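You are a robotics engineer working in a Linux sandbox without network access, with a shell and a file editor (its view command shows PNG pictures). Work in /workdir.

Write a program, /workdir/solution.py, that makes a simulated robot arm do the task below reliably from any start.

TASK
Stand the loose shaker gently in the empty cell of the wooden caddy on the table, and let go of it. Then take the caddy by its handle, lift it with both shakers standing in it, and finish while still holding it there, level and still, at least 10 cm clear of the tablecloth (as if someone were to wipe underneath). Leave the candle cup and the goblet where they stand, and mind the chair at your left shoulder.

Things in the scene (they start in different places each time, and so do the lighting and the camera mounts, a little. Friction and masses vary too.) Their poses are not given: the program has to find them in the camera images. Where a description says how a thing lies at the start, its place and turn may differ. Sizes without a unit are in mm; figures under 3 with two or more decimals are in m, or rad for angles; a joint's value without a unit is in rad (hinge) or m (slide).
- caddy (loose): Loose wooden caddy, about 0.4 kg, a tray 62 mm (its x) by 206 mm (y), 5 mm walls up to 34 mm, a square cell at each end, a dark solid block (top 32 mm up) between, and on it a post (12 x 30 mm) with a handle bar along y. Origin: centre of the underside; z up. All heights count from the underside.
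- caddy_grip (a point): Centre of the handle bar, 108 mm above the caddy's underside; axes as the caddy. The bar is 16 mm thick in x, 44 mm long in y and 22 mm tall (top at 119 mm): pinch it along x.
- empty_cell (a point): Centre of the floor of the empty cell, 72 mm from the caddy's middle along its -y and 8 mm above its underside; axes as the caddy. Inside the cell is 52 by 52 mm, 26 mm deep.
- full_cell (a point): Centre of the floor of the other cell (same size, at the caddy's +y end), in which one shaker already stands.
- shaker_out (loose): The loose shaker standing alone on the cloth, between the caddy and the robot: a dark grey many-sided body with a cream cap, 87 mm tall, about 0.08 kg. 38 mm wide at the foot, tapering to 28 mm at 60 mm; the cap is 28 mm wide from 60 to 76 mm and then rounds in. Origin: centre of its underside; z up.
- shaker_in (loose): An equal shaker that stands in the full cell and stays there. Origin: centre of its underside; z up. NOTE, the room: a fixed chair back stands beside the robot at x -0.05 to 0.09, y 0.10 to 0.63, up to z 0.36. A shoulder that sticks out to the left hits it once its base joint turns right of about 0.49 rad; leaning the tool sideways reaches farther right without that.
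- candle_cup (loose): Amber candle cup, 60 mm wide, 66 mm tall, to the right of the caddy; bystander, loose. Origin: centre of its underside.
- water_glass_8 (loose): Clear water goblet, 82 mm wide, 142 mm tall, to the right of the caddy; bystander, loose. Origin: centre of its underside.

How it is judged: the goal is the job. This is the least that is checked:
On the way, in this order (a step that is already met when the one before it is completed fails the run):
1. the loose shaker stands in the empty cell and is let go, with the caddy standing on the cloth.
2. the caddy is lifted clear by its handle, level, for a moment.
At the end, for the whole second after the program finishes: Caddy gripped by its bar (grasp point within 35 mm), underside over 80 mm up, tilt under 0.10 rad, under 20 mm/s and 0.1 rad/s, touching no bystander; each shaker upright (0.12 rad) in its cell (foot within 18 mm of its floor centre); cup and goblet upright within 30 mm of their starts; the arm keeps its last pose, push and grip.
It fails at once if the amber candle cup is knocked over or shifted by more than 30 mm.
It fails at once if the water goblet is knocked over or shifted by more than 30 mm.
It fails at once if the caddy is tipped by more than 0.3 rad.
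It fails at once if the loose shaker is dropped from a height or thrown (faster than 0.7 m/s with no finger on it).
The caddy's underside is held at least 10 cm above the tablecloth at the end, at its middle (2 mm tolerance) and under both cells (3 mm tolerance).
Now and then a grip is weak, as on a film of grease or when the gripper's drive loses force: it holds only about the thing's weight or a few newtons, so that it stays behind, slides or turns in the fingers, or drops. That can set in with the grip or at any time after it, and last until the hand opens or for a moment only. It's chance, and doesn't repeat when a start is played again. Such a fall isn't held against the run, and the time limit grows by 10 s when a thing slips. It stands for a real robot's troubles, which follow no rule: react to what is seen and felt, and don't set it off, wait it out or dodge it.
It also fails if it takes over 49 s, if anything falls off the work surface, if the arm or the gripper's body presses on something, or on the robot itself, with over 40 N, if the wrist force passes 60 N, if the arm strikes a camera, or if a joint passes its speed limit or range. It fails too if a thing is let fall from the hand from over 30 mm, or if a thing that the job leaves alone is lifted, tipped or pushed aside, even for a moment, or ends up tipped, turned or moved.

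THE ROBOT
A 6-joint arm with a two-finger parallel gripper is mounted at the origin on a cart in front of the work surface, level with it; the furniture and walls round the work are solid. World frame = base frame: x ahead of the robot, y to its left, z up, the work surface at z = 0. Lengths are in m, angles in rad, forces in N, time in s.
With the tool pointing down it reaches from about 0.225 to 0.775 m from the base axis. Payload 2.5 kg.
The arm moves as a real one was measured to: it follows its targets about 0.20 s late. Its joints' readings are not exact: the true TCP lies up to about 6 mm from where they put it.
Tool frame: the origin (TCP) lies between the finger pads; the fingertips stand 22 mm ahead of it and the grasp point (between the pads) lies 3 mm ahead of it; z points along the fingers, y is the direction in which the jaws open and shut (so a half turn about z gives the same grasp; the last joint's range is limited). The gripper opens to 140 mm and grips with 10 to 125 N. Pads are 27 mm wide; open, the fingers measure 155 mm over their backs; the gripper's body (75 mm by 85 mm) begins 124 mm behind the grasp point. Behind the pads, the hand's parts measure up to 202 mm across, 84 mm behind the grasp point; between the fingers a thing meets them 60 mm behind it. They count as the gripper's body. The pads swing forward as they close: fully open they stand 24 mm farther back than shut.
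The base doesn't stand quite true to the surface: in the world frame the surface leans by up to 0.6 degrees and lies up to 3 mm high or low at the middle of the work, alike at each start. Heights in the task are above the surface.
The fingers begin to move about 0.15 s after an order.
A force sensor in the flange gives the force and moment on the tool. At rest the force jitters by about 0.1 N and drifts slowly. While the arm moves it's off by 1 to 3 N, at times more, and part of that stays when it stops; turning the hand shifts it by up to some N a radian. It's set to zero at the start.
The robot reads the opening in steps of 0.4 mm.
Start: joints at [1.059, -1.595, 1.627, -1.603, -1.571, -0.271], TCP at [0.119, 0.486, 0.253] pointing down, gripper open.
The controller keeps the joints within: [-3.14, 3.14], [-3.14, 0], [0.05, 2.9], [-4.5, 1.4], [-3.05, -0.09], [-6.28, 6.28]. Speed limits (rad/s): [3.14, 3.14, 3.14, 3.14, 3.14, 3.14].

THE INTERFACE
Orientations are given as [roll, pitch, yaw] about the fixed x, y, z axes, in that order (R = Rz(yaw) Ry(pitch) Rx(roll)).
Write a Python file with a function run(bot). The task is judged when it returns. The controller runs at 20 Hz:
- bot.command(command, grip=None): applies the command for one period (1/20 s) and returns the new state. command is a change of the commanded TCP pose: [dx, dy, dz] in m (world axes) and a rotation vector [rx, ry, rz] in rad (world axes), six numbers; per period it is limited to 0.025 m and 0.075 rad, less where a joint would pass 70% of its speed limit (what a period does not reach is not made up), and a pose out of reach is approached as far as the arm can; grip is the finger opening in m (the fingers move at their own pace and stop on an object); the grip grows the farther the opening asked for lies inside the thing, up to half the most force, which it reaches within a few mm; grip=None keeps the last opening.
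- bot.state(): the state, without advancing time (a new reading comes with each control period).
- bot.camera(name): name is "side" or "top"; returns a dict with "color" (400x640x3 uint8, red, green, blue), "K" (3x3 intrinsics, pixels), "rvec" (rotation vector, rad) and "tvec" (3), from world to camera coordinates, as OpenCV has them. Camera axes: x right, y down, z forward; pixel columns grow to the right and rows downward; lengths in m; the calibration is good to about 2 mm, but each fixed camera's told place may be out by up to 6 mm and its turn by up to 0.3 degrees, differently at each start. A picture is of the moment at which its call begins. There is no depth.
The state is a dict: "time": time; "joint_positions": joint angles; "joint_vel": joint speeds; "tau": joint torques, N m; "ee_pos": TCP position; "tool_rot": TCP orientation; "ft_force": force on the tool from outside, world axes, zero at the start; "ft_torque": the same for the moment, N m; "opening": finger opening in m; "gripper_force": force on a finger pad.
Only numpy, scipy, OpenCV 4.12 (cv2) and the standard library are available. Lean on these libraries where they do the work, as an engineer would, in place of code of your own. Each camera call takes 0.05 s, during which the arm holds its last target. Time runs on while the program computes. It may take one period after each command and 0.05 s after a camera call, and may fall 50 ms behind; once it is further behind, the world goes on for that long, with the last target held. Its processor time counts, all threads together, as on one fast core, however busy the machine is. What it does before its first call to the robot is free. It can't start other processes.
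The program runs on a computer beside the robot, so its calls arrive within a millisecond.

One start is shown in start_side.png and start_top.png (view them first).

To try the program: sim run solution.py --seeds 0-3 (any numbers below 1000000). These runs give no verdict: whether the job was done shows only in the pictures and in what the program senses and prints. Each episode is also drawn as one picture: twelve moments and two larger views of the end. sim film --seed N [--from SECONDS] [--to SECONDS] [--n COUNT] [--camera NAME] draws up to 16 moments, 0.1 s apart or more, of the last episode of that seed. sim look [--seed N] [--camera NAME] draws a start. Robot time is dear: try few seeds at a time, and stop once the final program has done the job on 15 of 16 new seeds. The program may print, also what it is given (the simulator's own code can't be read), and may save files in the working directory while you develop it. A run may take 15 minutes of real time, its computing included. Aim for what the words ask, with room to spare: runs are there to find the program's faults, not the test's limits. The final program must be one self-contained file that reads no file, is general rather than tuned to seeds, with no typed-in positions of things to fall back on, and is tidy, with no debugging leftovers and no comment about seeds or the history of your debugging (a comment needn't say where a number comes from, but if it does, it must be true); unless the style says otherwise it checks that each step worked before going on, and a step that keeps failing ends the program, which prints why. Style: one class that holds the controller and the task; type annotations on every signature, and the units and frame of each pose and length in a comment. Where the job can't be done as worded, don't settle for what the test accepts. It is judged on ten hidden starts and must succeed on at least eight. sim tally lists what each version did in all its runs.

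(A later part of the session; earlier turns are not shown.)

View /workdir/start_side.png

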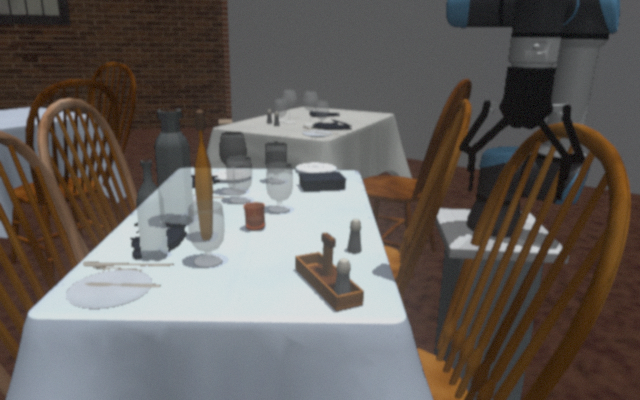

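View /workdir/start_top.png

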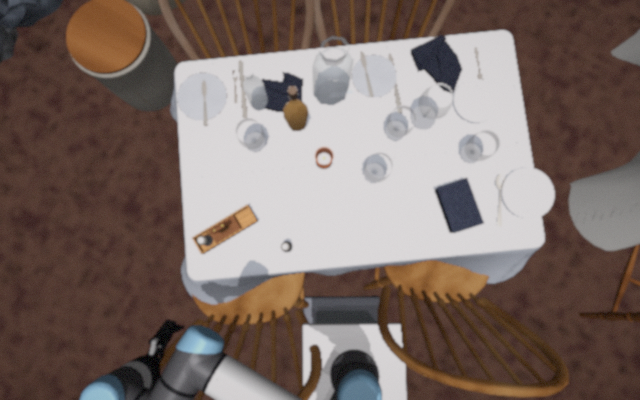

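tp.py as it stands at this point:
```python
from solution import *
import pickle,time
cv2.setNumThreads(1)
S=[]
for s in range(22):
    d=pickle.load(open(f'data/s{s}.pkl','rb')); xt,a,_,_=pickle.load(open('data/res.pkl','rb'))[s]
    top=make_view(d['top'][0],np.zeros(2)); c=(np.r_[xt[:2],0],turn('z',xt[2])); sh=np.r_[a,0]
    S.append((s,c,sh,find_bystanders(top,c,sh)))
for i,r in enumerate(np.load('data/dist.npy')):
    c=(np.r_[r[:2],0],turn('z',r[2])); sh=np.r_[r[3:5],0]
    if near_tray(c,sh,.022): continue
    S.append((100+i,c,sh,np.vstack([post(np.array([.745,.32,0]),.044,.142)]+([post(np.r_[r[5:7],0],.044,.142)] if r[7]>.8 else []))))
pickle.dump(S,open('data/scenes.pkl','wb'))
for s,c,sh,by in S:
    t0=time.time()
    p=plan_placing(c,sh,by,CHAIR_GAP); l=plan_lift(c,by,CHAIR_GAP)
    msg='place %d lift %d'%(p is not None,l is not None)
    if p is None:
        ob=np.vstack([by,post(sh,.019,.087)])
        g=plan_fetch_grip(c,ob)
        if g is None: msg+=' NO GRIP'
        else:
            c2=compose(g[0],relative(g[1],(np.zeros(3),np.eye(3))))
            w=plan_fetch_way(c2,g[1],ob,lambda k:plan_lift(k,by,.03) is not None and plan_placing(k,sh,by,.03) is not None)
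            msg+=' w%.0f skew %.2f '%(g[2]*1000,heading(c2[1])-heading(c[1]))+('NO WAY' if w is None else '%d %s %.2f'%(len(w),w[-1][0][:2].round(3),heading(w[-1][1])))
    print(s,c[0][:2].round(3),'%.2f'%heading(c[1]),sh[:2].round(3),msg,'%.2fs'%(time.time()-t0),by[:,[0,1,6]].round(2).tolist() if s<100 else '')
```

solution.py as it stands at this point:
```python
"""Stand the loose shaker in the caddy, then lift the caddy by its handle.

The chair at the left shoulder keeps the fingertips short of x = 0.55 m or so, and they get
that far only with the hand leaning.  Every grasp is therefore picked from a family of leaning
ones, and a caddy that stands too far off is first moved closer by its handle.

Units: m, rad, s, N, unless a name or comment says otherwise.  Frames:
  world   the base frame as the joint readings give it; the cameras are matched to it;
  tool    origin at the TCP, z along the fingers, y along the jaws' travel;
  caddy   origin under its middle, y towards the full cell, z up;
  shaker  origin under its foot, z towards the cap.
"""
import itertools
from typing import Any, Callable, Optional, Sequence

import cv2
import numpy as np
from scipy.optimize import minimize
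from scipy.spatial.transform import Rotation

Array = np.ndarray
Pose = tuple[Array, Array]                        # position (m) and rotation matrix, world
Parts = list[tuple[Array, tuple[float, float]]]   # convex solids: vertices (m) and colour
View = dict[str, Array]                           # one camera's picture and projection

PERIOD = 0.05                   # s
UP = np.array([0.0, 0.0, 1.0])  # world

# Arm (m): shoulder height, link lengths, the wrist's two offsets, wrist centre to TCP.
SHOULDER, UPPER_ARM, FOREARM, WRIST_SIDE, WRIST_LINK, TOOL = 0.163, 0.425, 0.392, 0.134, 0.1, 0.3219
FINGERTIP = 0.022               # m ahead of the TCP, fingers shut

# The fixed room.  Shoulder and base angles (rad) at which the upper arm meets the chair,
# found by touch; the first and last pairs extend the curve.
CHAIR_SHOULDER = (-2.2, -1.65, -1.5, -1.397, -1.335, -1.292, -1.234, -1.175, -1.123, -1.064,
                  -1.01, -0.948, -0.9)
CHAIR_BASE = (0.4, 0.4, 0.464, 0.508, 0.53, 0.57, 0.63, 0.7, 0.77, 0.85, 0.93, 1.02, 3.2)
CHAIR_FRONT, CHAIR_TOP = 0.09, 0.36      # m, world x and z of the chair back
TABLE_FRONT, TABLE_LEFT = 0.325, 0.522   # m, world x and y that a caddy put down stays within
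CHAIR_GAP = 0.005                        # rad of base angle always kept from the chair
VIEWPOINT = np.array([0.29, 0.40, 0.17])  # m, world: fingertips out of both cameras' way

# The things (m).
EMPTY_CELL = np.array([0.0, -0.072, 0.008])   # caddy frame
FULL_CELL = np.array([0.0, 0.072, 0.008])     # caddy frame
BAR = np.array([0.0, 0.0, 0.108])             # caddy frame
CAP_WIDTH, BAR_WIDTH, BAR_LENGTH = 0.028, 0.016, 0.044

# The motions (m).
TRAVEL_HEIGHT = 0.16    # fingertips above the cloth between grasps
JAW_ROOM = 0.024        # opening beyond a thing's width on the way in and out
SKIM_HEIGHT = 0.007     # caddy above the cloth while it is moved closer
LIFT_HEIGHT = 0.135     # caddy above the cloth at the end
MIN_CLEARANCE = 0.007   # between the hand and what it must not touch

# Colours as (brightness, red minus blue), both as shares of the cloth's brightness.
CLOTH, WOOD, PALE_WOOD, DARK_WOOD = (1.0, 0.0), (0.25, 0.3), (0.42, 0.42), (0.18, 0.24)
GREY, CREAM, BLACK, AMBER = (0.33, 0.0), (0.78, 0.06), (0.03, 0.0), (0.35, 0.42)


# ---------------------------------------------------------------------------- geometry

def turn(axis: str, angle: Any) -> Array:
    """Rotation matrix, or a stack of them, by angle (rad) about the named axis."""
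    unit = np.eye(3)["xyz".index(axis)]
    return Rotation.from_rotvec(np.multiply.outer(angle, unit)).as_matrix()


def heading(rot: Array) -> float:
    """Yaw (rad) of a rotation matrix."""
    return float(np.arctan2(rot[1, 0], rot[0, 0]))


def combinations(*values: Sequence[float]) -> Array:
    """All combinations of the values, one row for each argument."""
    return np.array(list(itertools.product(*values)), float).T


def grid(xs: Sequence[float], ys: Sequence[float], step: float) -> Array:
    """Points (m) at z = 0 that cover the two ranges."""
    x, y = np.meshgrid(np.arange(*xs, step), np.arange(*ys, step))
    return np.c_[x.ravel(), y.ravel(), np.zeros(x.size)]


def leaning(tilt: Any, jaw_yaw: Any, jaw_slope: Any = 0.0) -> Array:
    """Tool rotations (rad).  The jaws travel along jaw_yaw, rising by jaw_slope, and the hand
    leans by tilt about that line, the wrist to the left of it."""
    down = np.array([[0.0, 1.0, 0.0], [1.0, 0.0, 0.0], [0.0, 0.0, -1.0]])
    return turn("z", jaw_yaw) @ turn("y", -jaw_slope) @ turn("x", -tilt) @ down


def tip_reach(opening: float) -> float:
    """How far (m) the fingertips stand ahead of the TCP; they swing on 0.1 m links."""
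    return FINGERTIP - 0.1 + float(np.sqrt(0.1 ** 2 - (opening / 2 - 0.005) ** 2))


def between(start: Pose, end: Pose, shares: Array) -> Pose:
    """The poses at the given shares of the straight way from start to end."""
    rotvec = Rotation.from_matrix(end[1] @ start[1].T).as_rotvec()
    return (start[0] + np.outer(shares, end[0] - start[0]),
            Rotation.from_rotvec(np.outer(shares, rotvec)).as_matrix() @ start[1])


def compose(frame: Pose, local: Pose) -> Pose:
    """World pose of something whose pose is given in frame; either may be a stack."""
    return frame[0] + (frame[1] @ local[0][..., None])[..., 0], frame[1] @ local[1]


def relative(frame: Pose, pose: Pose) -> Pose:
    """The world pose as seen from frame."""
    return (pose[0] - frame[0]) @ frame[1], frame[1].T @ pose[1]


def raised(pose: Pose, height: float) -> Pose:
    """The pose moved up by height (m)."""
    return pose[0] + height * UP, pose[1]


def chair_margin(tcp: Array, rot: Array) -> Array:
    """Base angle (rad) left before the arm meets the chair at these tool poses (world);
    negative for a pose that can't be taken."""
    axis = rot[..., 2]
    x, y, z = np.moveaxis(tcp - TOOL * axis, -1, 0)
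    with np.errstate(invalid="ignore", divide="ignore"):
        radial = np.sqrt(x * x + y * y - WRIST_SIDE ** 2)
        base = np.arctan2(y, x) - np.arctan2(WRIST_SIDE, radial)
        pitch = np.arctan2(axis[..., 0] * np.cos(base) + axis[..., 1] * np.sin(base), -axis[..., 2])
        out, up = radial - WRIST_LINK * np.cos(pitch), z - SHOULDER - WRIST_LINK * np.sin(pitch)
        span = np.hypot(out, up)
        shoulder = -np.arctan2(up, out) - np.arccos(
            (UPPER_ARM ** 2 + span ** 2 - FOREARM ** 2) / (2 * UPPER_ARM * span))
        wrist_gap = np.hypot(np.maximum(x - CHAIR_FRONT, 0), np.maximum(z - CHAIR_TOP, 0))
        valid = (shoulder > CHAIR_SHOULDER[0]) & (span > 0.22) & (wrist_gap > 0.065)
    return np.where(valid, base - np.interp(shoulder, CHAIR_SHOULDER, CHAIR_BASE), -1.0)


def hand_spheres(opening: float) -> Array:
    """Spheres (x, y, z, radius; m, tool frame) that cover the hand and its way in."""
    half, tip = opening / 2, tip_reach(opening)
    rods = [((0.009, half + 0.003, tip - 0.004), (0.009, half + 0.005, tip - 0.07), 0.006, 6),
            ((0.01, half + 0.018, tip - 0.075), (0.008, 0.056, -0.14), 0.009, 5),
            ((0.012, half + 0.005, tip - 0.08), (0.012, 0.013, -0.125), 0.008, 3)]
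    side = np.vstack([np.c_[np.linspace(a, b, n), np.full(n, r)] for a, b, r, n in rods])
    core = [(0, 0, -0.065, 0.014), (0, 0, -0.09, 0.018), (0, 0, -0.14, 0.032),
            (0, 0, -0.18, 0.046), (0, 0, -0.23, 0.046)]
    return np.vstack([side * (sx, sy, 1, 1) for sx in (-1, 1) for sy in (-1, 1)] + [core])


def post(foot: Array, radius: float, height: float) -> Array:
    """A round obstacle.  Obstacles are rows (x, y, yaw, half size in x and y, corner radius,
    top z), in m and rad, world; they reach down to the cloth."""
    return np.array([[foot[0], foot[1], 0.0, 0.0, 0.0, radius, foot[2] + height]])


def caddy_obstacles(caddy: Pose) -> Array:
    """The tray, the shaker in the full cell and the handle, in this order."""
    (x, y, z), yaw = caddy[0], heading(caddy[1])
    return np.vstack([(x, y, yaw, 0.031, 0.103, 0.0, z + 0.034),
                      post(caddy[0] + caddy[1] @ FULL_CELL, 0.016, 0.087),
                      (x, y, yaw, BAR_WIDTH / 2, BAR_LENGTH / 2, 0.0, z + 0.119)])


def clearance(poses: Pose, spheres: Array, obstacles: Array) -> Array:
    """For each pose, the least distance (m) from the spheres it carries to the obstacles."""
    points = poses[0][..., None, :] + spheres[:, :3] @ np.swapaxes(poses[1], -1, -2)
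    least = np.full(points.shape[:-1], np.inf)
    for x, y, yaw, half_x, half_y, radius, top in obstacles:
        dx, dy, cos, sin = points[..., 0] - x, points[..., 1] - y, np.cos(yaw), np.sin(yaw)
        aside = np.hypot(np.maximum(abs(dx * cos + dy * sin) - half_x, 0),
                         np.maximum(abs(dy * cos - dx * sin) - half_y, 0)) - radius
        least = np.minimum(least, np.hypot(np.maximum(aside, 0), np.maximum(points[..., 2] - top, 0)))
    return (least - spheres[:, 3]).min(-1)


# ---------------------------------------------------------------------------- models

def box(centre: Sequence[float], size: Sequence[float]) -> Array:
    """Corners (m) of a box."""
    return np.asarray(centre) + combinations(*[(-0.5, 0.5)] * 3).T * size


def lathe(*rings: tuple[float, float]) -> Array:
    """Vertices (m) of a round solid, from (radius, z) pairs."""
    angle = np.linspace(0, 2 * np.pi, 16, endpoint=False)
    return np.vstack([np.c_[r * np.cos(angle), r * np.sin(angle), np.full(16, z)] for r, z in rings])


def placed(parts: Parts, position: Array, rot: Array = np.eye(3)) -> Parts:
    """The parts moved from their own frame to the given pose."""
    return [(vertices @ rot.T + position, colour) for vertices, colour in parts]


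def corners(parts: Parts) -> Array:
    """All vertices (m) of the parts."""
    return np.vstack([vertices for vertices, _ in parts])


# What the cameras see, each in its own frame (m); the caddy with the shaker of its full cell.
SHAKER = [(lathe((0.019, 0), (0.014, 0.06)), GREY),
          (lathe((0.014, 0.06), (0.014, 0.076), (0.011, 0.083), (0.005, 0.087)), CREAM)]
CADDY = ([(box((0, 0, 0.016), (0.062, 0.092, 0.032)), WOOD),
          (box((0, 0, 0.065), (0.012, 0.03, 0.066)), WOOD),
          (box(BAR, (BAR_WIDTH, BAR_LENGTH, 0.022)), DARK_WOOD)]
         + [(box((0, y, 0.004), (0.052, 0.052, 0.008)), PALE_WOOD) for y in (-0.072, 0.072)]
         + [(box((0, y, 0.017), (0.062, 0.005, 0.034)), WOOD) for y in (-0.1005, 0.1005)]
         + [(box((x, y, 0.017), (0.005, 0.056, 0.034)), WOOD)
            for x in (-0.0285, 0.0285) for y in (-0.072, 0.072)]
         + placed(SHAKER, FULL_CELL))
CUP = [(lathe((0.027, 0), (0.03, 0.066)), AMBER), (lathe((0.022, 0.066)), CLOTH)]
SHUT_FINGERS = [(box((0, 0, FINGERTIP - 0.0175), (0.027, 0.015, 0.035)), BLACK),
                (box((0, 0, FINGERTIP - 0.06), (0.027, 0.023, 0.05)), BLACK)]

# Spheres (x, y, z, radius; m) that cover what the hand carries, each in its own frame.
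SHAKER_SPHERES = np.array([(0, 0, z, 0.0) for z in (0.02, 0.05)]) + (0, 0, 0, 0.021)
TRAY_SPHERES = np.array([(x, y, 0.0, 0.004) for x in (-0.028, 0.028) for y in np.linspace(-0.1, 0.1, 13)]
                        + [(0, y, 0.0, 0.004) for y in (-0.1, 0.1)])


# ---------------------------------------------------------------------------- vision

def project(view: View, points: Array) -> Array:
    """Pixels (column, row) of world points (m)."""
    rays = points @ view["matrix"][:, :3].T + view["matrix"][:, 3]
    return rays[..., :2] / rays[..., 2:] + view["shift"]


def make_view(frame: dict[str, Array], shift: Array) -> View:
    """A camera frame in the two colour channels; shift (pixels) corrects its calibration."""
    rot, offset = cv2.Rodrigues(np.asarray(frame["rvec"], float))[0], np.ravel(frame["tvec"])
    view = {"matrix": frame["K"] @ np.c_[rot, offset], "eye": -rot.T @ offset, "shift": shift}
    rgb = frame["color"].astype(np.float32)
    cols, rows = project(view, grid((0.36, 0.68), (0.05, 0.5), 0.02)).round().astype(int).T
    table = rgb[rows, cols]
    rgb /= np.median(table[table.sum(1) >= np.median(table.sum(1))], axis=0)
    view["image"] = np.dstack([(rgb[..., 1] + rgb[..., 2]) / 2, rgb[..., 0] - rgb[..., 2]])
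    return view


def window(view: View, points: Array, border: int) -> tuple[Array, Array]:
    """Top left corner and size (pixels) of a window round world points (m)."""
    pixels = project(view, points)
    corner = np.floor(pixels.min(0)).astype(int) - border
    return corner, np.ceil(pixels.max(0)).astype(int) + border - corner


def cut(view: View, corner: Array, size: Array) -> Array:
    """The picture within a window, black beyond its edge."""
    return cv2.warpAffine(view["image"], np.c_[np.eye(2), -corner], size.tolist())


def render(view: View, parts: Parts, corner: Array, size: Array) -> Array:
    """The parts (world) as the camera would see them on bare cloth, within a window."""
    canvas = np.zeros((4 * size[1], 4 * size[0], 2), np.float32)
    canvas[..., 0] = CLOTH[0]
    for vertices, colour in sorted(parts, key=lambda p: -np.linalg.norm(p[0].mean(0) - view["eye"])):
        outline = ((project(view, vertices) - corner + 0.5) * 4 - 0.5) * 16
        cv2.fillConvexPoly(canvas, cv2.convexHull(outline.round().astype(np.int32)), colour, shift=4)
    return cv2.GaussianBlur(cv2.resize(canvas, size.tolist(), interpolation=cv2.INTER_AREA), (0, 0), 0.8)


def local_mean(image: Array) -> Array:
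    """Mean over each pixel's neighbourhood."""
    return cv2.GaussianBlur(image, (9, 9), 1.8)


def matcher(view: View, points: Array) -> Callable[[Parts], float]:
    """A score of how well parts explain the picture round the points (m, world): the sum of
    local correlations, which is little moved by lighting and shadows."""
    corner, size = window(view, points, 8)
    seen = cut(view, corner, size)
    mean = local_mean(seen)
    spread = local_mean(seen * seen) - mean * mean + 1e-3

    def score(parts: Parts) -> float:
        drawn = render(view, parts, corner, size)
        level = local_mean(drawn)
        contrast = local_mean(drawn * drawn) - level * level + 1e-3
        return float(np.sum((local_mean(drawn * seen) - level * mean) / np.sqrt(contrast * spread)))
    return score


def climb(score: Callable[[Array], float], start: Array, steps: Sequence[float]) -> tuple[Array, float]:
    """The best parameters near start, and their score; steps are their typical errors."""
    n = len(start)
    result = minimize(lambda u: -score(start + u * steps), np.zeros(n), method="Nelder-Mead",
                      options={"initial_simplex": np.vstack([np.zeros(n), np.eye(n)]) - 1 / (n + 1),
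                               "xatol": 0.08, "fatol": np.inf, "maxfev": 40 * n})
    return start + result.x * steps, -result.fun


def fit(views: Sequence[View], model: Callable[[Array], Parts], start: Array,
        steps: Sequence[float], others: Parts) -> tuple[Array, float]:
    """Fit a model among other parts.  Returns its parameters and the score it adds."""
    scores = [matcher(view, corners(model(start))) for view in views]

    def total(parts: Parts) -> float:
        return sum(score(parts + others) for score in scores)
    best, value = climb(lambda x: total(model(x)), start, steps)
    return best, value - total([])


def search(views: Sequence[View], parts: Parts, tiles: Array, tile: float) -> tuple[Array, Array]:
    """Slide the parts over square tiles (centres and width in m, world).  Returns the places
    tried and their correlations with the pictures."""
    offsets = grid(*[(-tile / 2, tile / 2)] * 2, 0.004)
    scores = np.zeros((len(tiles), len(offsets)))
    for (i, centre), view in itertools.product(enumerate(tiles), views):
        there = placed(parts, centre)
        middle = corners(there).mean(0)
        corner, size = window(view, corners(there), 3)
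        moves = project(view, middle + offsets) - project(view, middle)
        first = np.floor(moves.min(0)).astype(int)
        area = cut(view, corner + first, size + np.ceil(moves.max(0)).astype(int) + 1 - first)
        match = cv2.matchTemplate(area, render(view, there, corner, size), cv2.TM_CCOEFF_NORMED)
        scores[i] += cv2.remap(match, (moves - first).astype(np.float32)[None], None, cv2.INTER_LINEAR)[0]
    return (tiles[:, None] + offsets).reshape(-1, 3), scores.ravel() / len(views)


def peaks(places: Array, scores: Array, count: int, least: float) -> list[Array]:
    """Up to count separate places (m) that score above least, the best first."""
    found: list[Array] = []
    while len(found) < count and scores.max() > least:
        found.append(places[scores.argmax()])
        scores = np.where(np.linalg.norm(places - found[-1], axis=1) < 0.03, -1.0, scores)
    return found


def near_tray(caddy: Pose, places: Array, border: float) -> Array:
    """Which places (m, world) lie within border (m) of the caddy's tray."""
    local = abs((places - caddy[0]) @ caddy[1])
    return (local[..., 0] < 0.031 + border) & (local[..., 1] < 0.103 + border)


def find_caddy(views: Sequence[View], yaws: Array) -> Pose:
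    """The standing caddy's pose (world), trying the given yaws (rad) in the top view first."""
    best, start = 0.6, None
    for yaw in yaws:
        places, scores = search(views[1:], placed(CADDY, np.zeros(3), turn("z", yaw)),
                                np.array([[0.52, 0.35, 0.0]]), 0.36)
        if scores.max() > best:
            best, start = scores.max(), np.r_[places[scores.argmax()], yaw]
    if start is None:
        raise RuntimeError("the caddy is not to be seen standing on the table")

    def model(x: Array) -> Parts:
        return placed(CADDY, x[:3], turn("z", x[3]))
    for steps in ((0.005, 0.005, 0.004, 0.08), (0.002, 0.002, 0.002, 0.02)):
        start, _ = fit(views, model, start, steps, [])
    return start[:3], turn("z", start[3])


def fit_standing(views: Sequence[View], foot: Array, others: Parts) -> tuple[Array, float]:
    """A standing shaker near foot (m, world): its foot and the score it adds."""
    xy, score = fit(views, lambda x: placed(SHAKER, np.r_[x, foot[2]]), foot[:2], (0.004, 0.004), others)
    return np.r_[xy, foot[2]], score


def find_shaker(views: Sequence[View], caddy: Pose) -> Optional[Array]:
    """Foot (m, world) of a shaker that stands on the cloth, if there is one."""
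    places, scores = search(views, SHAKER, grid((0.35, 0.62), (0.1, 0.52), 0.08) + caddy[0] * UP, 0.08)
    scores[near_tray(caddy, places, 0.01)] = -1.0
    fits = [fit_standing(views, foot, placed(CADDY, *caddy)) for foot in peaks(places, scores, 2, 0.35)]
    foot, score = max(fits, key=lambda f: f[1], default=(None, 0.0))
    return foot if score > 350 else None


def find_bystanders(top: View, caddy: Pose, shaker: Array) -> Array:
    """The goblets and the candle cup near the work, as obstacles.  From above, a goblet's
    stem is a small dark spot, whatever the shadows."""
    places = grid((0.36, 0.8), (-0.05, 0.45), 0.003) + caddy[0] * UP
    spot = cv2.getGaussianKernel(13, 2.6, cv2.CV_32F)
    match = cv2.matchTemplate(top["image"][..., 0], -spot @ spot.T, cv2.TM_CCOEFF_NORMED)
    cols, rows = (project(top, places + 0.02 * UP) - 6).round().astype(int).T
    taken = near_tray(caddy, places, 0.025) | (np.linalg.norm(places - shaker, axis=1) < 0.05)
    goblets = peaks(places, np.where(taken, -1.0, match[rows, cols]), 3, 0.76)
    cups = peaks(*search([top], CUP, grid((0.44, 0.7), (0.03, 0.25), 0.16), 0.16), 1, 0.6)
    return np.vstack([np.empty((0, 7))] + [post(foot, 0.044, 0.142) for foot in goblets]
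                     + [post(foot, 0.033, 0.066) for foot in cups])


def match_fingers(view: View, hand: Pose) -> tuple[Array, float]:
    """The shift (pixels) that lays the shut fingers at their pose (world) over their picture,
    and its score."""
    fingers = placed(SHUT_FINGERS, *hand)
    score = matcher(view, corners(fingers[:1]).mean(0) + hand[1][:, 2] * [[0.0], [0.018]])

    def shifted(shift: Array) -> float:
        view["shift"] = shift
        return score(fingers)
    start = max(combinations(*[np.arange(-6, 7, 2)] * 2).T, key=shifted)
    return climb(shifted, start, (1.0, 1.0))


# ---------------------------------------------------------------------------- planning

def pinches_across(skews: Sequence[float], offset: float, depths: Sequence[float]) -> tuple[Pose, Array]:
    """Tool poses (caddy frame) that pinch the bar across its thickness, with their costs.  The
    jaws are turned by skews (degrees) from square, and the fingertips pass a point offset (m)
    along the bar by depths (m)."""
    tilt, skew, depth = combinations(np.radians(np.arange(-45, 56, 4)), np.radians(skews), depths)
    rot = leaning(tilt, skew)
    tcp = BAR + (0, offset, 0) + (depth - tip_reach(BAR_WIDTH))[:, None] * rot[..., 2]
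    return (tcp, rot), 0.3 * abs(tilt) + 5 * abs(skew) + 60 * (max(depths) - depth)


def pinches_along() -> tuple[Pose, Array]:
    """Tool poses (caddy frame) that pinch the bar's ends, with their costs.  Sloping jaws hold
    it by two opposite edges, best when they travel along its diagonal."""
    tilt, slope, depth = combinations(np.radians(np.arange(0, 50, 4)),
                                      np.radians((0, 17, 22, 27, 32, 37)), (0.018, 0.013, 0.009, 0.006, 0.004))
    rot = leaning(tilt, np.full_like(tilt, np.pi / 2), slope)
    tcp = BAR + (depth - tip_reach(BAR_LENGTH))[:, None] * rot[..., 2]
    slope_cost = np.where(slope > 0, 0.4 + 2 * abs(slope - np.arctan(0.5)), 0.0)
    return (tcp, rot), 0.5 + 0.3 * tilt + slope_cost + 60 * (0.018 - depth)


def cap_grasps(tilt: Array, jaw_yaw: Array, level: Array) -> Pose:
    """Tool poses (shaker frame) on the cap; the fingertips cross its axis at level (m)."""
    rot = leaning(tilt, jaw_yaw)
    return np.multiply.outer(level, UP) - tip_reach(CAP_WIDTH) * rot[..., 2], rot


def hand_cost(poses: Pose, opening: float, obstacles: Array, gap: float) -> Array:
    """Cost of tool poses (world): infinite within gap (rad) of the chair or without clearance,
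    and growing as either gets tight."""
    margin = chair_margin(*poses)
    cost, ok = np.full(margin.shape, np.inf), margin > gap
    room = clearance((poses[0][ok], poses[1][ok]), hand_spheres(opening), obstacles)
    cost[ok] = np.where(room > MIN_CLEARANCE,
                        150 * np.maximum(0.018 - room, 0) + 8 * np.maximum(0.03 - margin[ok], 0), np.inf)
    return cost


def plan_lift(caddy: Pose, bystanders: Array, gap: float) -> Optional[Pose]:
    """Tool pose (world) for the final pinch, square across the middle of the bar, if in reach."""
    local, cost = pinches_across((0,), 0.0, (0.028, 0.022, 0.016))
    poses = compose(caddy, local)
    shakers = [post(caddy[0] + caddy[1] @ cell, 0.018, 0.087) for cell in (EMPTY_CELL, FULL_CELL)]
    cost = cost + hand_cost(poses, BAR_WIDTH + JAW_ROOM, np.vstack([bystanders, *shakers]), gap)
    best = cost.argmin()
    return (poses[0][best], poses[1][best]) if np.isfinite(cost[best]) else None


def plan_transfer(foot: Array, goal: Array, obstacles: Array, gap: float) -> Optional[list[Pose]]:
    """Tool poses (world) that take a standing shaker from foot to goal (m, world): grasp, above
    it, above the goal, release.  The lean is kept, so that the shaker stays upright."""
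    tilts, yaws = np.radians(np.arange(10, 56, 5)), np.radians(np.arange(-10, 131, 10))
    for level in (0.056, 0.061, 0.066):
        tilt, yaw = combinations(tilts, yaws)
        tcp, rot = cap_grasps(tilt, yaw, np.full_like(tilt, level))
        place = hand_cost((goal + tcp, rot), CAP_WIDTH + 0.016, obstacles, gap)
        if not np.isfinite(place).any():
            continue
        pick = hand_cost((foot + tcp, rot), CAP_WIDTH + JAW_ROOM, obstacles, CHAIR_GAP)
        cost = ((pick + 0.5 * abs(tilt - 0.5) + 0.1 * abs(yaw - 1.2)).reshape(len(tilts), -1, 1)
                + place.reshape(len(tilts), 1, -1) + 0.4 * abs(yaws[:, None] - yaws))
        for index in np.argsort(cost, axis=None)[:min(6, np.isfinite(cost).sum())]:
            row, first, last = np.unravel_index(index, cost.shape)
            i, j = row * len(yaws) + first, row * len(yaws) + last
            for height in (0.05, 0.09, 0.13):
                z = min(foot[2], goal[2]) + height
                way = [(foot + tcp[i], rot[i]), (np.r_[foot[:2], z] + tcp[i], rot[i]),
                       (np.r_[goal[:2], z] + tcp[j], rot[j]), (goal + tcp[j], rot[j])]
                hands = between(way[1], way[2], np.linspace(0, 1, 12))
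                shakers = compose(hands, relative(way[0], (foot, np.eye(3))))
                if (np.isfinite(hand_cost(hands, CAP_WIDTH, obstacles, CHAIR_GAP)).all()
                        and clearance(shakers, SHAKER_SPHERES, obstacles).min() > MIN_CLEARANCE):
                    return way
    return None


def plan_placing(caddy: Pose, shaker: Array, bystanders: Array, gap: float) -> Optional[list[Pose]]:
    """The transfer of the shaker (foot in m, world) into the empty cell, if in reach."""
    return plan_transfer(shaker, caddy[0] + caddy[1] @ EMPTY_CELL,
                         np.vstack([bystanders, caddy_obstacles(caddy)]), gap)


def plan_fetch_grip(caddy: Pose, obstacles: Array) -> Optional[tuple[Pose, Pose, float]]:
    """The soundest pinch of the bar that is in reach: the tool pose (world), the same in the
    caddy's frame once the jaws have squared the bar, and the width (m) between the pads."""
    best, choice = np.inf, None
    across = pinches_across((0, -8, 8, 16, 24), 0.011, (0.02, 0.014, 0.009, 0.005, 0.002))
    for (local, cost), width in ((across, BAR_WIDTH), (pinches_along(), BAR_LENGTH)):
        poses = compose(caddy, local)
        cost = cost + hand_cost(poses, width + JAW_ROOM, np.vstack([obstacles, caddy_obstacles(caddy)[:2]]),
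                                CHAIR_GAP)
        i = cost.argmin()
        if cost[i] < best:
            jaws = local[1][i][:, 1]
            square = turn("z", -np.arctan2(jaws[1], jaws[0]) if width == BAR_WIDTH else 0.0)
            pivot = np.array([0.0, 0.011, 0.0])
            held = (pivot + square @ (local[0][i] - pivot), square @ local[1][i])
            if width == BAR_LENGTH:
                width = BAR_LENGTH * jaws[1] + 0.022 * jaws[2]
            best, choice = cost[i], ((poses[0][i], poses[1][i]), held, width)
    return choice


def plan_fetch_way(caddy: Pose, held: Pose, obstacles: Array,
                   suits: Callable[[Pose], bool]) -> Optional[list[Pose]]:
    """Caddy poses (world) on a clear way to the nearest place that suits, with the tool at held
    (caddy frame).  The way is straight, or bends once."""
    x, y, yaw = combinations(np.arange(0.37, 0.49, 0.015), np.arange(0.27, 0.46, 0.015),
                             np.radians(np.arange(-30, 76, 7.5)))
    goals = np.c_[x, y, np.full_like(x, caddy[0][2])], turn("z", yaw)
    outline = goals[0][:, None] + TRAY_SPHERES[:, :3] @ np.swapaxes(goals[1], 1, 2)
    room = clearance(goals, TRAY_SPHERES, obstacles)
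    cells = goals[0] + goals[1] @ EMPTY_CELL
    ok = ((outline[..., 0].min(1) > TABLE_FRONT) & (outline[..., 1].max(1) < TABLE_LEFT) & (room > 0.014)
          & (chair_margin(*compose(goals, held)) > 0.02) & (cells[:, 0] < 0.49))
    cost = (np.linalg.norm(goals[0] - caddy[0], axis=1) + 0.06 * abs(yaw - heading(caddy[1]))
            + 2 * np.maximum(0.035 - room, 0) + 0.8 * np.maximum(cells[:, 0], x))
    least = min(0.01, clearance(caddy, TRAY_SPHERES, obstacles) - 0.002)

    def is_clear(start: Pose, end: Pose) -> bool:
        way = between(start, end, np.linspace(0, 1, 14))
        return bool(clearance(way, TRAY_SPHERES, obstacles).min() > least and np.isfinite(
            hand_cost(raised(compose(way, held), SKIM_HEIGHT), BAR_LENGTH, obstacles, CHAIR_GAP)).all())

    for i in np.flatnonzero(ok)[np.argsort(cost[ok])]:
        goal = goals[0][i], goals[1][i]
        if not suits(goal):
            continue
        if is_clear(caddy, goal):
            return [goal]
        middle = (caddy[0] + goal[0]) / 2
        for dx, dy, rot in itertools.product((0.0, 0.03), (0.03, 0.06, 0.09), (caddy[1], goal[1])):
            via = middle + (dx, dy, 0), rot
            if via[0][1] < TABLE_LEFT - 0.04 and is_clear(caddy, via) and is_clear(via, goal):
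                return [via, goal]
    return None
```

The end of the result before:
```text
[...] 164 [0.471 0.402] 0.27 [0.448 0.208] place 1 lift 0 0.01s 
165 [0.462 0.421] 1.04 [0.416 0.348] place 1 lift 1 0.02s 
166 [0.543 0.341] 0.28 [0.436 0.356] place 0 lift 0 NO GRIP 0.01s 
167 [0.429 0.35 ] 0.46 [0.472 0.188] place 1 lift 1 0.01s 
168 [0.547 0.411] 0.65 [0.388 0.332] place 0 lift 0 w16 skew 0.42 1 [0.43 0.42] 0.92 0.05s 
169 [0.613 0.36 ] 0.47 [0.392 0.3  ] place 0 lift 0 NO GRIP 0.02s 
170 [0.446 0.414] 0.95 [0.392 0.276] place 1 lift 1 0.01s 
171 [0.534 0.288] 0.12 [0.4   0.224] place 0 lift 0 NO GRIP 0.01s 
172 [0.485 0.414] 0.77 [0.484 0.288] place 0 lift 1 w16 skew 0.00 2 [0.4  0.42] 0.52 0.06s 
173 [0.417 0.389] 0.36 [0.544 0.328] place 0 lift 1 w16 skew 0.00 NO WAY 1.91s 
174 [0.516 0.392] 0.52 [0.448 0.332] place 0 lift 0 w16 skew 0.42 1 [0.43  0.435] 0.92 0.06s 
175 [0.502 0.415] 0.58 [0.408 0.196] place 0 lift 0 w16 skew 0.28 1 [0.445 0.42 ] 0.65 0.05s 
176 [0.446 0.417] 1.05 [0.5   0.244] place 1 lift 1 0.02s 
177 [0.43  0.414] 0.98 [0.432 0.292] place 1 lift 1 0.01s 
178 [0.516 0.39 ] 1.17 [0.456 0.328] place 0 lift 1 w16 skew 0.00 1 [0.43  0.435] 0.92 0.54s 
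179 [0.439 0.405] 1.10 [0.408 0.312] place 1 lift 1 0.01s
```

```bash
cd /workdir; python3 - <<'E'
t=open('solution.py').read()
def rep(a,b):
    global t
    assert a in t,a
    t=t.replace(a,b)
rep('rising by jaw_slope','falling by jaw_slope')
rep('turn("y", -jaw_slope)','turn("y", jaw_slope)')
rep('BAR_LENGTH * jaws[1] + 0.022 * jaws[2]','BAR_LENGTH * jaws[1] - 0.022 * jaws[2]')
rep('''obstacles: Array, gap: float) -> Array:
    """Cost of tool poses (world): infinite within gap (rad) of the chair or without clearance,
    and growing as either gets tight."""
    margin = chair_margin(*poses)
    cost, ok = np.full(margin.shape, np.inf), margin > gap''','''obstacles: Array, spare: float = 0.0) -> Array:
    """Cost of tool poses (world): infinite too near the chair or an obstacle, and growing as
    either gets tight.  spare (m) asks for that much more room."""
    margin = chair_margin(*poses)
    cost, ok = np.full(margin.shape, np.inf), margin > CHAIR_GAP + 4 * spare''')
rep("room > MIN_CLEARANCE,","room > MIN_CLEARANCE + spare,")
t=t.replace("gap: float)","spare: float)").replace("), gap)","), spare)").replace("obstacles, gap)","obstacles, spare)")
t=t.replace("obstacles, CHAIR_GAP)","obstacles)").replace("[:2]]),\n                                CHAIR_GAP)","[:2]]))")
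open('solution.py','w').write(t)
t=open('tp.py').read()
t=t.replace("CHAIR_GAP","0").replace(".03)",".006)").replace("if p is None:","if p is None or l is None:").replace(",by[:,[0,1,6]].round(2).tolist() if s<100 else ''","")
open('tp.py','w').write(t)
E
python3 tp.py | grep -v "lift 1 0\."
```

```text
0 [0.53  0.409] 0.13 [0.454 0.35 ] place 1 lift 0 w44 skew 0.00 NO WAY 1.81s
1 [0.513 0.394] 0.78 [0.454 0.243] place 0 lift 0 w16 skew 0.14 1 [0.43 0.39] 0.92 0.06s
2 [0.598 0.29 ] 0.21 [0.489 0.194] place 0 lift 0 NO GRIP 0.01s
3 [0.506 0.375] 0.91 [0.405 0.294] place 0 lift 1 w16 skew 0.00 1 [0.43 0.39] 0.92 0.07s
4 [0.504 0.418] -0.09 [0.413 0.278] place 1 lift 0 w44 skew -0.00 1 [0.4  0.42] -0.52 0.07s
5 [0.631 0.284] 0.48 [0.471 0.256] place 0 lift 0 NO GRIP 0.01s
6 [0.457 0.334] 0.47 [0.419 0.138] place 0 lift 1 w16 skew 0.00 1 [0.43  0.345] 0.26 0.13s
7 [0.485 0.416] 0.06 [0.42  0.267] place 1 lift 0 w44 skew 0.00 1 [0.37 0.42] 0.00 0.07s
10 [0.48  0.255] -0.11 [0.357 0.269] place 1 lift 0 w49 skew -0.00 1 [0.43  0.345] 0.26 0.45s
11 [0.469 0.404] -0.16 [0.508 0.212] place 1 lift 0 w44 skew -0.00 1 [0.4   0.405] -0.13 0.09s
12 [0.565 0.389] 0.21 [0.54  0.237] place 0 lift 0 NO GRIP 0.01s
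13 [0.574 0.381] 0.53 [0.545 0.209] place 0 lift 0 NO GRIP 0.01s
14 [0.493 0.424] 1.04 [0.501 0.248] place 0 lift 1 w16 skew 0.00 1 [0.43  0.405] 0.39 0.30s
15 [0.528 0.376] 0.51 [0.467 0.29 ] place 0 lift 0 w49 skew 0.00 2 [0.37  0.375] 0.00 0.06s
16 [0.52  0.367] 0.16 [0.42  0.318] place 1 lift 0 w49 skew -0.00 1 [0.43 0.42] 0.92 0.11s
17 [0.471 0.366] 0.57 [0.483 0.202] place 0 lift 1 w16 skew -0.00 1 [0.415 0.375] 0.39 0.22s
18 [0.534 0.378] 0.33 [0.429 0.251] place 0 lift 0 w49 skew 0.00 1 [0.4   0.405] 0.26 0.08s
19 [0.538 0.423] 0.50 [0.433 0.332] place 0 lift 0 w49 skew -0.00 1 [0.43  0.435] 0.92 0.08s
20 [0.52  0.287] 0.56 [0.436 0.253] place 0 lift 0 w16 skew 0.14 1 [0.43  0.375] 0.79 0.07s
21 [0.544 0.349] -0.09 [0.412 0.223] place 0 lift 0 w44 skew 0.00 1 [0.4  0.39] -0.13 0.09s
100 [0.548 0.384] 0.19 [0.488 0.288] place 0 lift 0 w49 skew -0.00 2 [0.4  0.39] 0.00 0.05s
101 [0.527 0.419] 0.47 [0.504 0.288] place 0 lift 0 w49 skew 0.00 2 [0.4   0.405] 0.26 0.06s
102 [0.497 0.368] 0.43 [0.444 0.16 ] place 0 lift 0 w49 skew 0.00 1 [0.415 0.375] 0.39 0.18s
104 [0.504 0.408] 0.27 [0.412 0.236] place 1 lift 0 w44 skew 0.00 1 [0.415 0.405] 0.26 0.09s
106 [0.529 0.4  ] 1.10 [0.396 0.34 ] place 0 lift 1 w16 skew 0.00 1 [0.43 0.42] 0.92 0.06s
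107 [0.482 0.385] 1.36 [0.376 0.224] place 0 lift 1 w16 skew 0.00 1 [0.43 0.39] 0.92 0.05s
108 [0.51 0.43] 0.95 [0.348 0.32 ] place 0 lift 1 w16 skew 0.00 1 [0.43  0.435] 0.92 0.06s
109 [0.55  0.417] 0.64 [0.484 0.284] place 0 lift 0 w49 skew -0.00 1 [0.4  0.42] 0.52 0.04s
110 [0.543 0.38 ] 0.57 [0.42  0.284] place 0 lift 0 w49 skew 0.00 1 [0.43 0.42] 0.65 0.10s
111 [0.573 0.24 ] 0.66 [0.496 0.184] place 0 lift 0 NO GRIP 0.02s
112 [0.467 0.367] 0.26 [0.392 0.312] place 1 lift 0 w44 skew 0.00 1 [0.43  0.405] 0.52 0.19s
113 [0.599 0.296] 0.33 [0.384 0.332] place 0 lift 0 NO GRIP 0.01s
114 [0.578 0.298] 0.46 [0.424 0.116] place 0 lift 0 NO GRIP 0.01s
115 [0.484 0.418] 1.03 [0.404 0.188] place 0 lift 1 w16 skew 0.00 1 [0.43 0.42] 0.92 0.07s
116 [0.502 0.419] 0.85 [0.408 0.348] place 0 lift 0 w16 skew 0.00 1 [0.43  0.435] 0.92 0.06s
118 [0.483 0.425] 0.79 [0.456 0.288] place 0 lift 1 w16 skew 0.00 1 [0.43 0.42] 0.92 0.07s
119 [0.485 0.401] 0.69 [0.416 0.348] place 0 lift 0 w16 skew -0.00 1 [0.43  0.435] 0.92 0.08s
121 [0.482 0.409] 0.53 [0.44 0.26] place 1 lift 0 w16 skew 0.28 1 [0.43  0.405] 0.79 0.09s
124 [0.472 0.43 ] 1.23 [0.52  0.328] place 0 lift 1 w16 skew 0.00 2 [0.4   0.405] 0.26 0.07s
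125 [0.547 0.428] 0.63 [0.484 0.26 ] place 0 lift 0 w49 skew -0.00 1 [0.43 0.42] 0.65 0.08s
127 [0.499 0.408] 1.43 [0.468 0.168] place 0 lift 1 w16 skew 0.00 1 [0.43  0.405] 0.39 0.32s
128 [0.617 0.286] 0.29 [0.38 0.24] place 0 lift 0 NO GRIP 0.01s
129 [0.459 0.263] 1.21 [0.488 0.148] place 0 lift 1 w16 skew 0.00 NO WAY 3.15s
130 [0.463 0.407] 0.44 [0.436 0.188] place 1 lift 0 w44 skew 0.00 1 [0.43  0.405] 0.39 0.07s
131 [0.51  0.419] -0.04 [0.372 0.392] place 1 lift 0 w44 skew 0.00 NO WAY 0.40s
132 [0.491 0.391] 1.21 [0.408 0.256] place 0 lift 1 w16 skew 0.00 1 [0.43 0.39] 0.92 0.05s
133 [0.6   0.316] 0.53 [0.464 0.208] place 0 lift 0 NO GRIP 0.01s
135 [0.463 0.364] 1.24 [0.54  0.208] place 0 lift 1 w16 skew 0.00 NO WAY 3.53s
136 [0.495 0.408] 0.89 [0.372 0.316] place 0 lift 1 w16 skew 0.00 1 [0.43  0.405] 0.79 0.06s
137 [0.502 0.423] 0.81 [0.368 0.392] place 0 lift 0 w16 skew 0.14 1 [0.43  0.435] 0.92 0.07s
138 [0.518 0.434] 0.93 [0.492 0.32 ] place 0 lift 0 w16 skew 0.14 NO WAY 1.94s
139 [0.559 0.351] -0.16 [0.372 0.264] place 0 lift 0 w44 skew 0.00 1 [0.385 0.42 ] 0.00 0.20s
140 [0.475 0.373] 0.63 [0.352 0.284] place 0 lift 1 w16 skew -0.00 1 [0.43  0.375] 0.52 0.09s
141 [0.554 0.294] 0.16 [0.456 0.22 ] place 0 lift 0 w49 skew 0.00 2 [0.37  0.315] 0.00 0.13s
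142 [0.488 0.437] 0.99 [0.48 0.32] place 0 lift 1 w16 skew 0.00 2 [0.37  0.405] 0.13 0.09s
143 [0.528 0.373] 1.02 [0.384 0.248] place 0 lift 1 w16 skew 0.00 1 [0.43  0.375] 0.92 0.07s
144 [0.533 0.323] 0.32 [0.448 0.24 ] place 0 lift 0 w49 skew 0.00 2 [0.37 0.33] -0.13 0.08s
145 [0.527 0.423] 0.59 [0.44  0.404] place 0 lift 0 w49 skew 0.00 NO WAY 2.97s
146 [0.495 0.42 ] 0.50 [0.5   0.212] place 1 lift 0 w49 skew 0.00 1 [0.43  0.405] 0.39 0.14s
147 [0.489 0.371] 0.46 [0.38 0.3 ] place 0 lift 0 w16 skew 0.28 1 [0.445 0.36 ] 0.65 0.11s
149 [0.529 0.288] 0.75 [0.42 0.22] place 0 lift 0 w16 skew 0.00 1 [0.445 0.345] 0.65 0.15s
151 [0.555 0.382] 0.44 [0.476 0.324] place 0 lift 0 w49 skew 0.00 NO WAY 4.99s
152 [0.543 0.377] 0.58 [0.46 0.2 ] place 0 lift 0 w49 skew 0.00 1 [0.43 0.39] 0.39 0.21s
153 [0.481 0.447] 1.19 [0.452 0.264] place 0 lift 1 w16 skew 0.00 1 [0.43  0.435] 0.92 0.08s
154 [0.521 0.416] 0.00 [0.42  0.144] place 1 lift 0 w44 skew 0.00 1 [0.4  0.42] 0.00 0.09s
155 [0.457 0.291] 0.25 [0.416 0.108] place 0 lift 0 w16 skew 0.14 1 [0.415 0.285] 0.13 0.17s
157 [0.52 0.41] -0.04 [0.388 0.34 ] place 1 lift 0 w44 skew 0.00 1 [0.43 0.42] 0.65 0.21s
158 [0.473 0.42 ] 0.58 [0.432 0.328] place 0 lift 0 w16 skew 0.14 1 [0.43  0.435] 0.92 0.08s
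160 [0.478 0.421] 0.50 [0.484 0.152] place 1 lift 0 w44 skew 0.00 1 [0.43  0.405] 0.39 0.10s
161 [0.548 0.388] 0.35 [0.468 0.312] place 0 lift 0 w49 skew 0.00 2 [0.37 0.42] 0.00 0.40s
162 [0.56  0.284] 1.22 [0.384 0.232] place 0 lift 0 w16 skew 0.00 1 [0.43  0.315] 0.92 0.06s
163 [0.567 0.361] 0.90 [0.392 0.296] place 0 lift 0 w16 skew 0.28 1 [0.43  0.375] 0.92 0.07s
164 [0.471 0.402] 0.27 [0.448 0.208] place 1 lift 0 w44 skew 0.00 1 [0.415 0.405] 0.26 0.10s
166 [0.543 0.341] 0.28 [0.436 0.356] place 0 lift 0 w49 skew -0.00 NO WAY 0.95s
168 [0.547 0.411] 0.65 [0.388 0.332] place 0 lift 0 w49 skew 0.00 1 [0.43 0.42] 0.65 0.11s
169 [0.613 0.36 ] 0.47 [0.392 0.3  ] place 0 lift 0 NO GRIP 0.01s
171 [0.534 0.288] 0.12 [0.4   0.224] place 0 lift 0 w49 skew -0.00 1 [0.4  0.39] 0.00 0.11s
172 [0.485 0.414] 0.77 [0.484 0.288] place 0 lift 1 w16 skew 0.00 2 [0.4  0.42] 0.52 0.07s
173 [0.417 0.389] 0.36 [0.544 0.328] place 0 lift 1 w16 skew 0.00 NO WAY 2.21s
174 [0.516 0.392] 0.52 [0.448 0.332] place 0 lift 0 w49 skew 0.00 1 [0.43  0.435] 0.92 1.54s
175 [0.502 0.415] 0.58 [0.408 0.196] place 0 lift 0 w49 skew -0.00 1 [0.43  0.405] 0.39 0.12s
178 [0.516 0.39 ] 1.17 [0.456 0.328] place 0 lift 1 w16 skew 0.00 1 [0.43  0.435] 0.92 0.50s
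```

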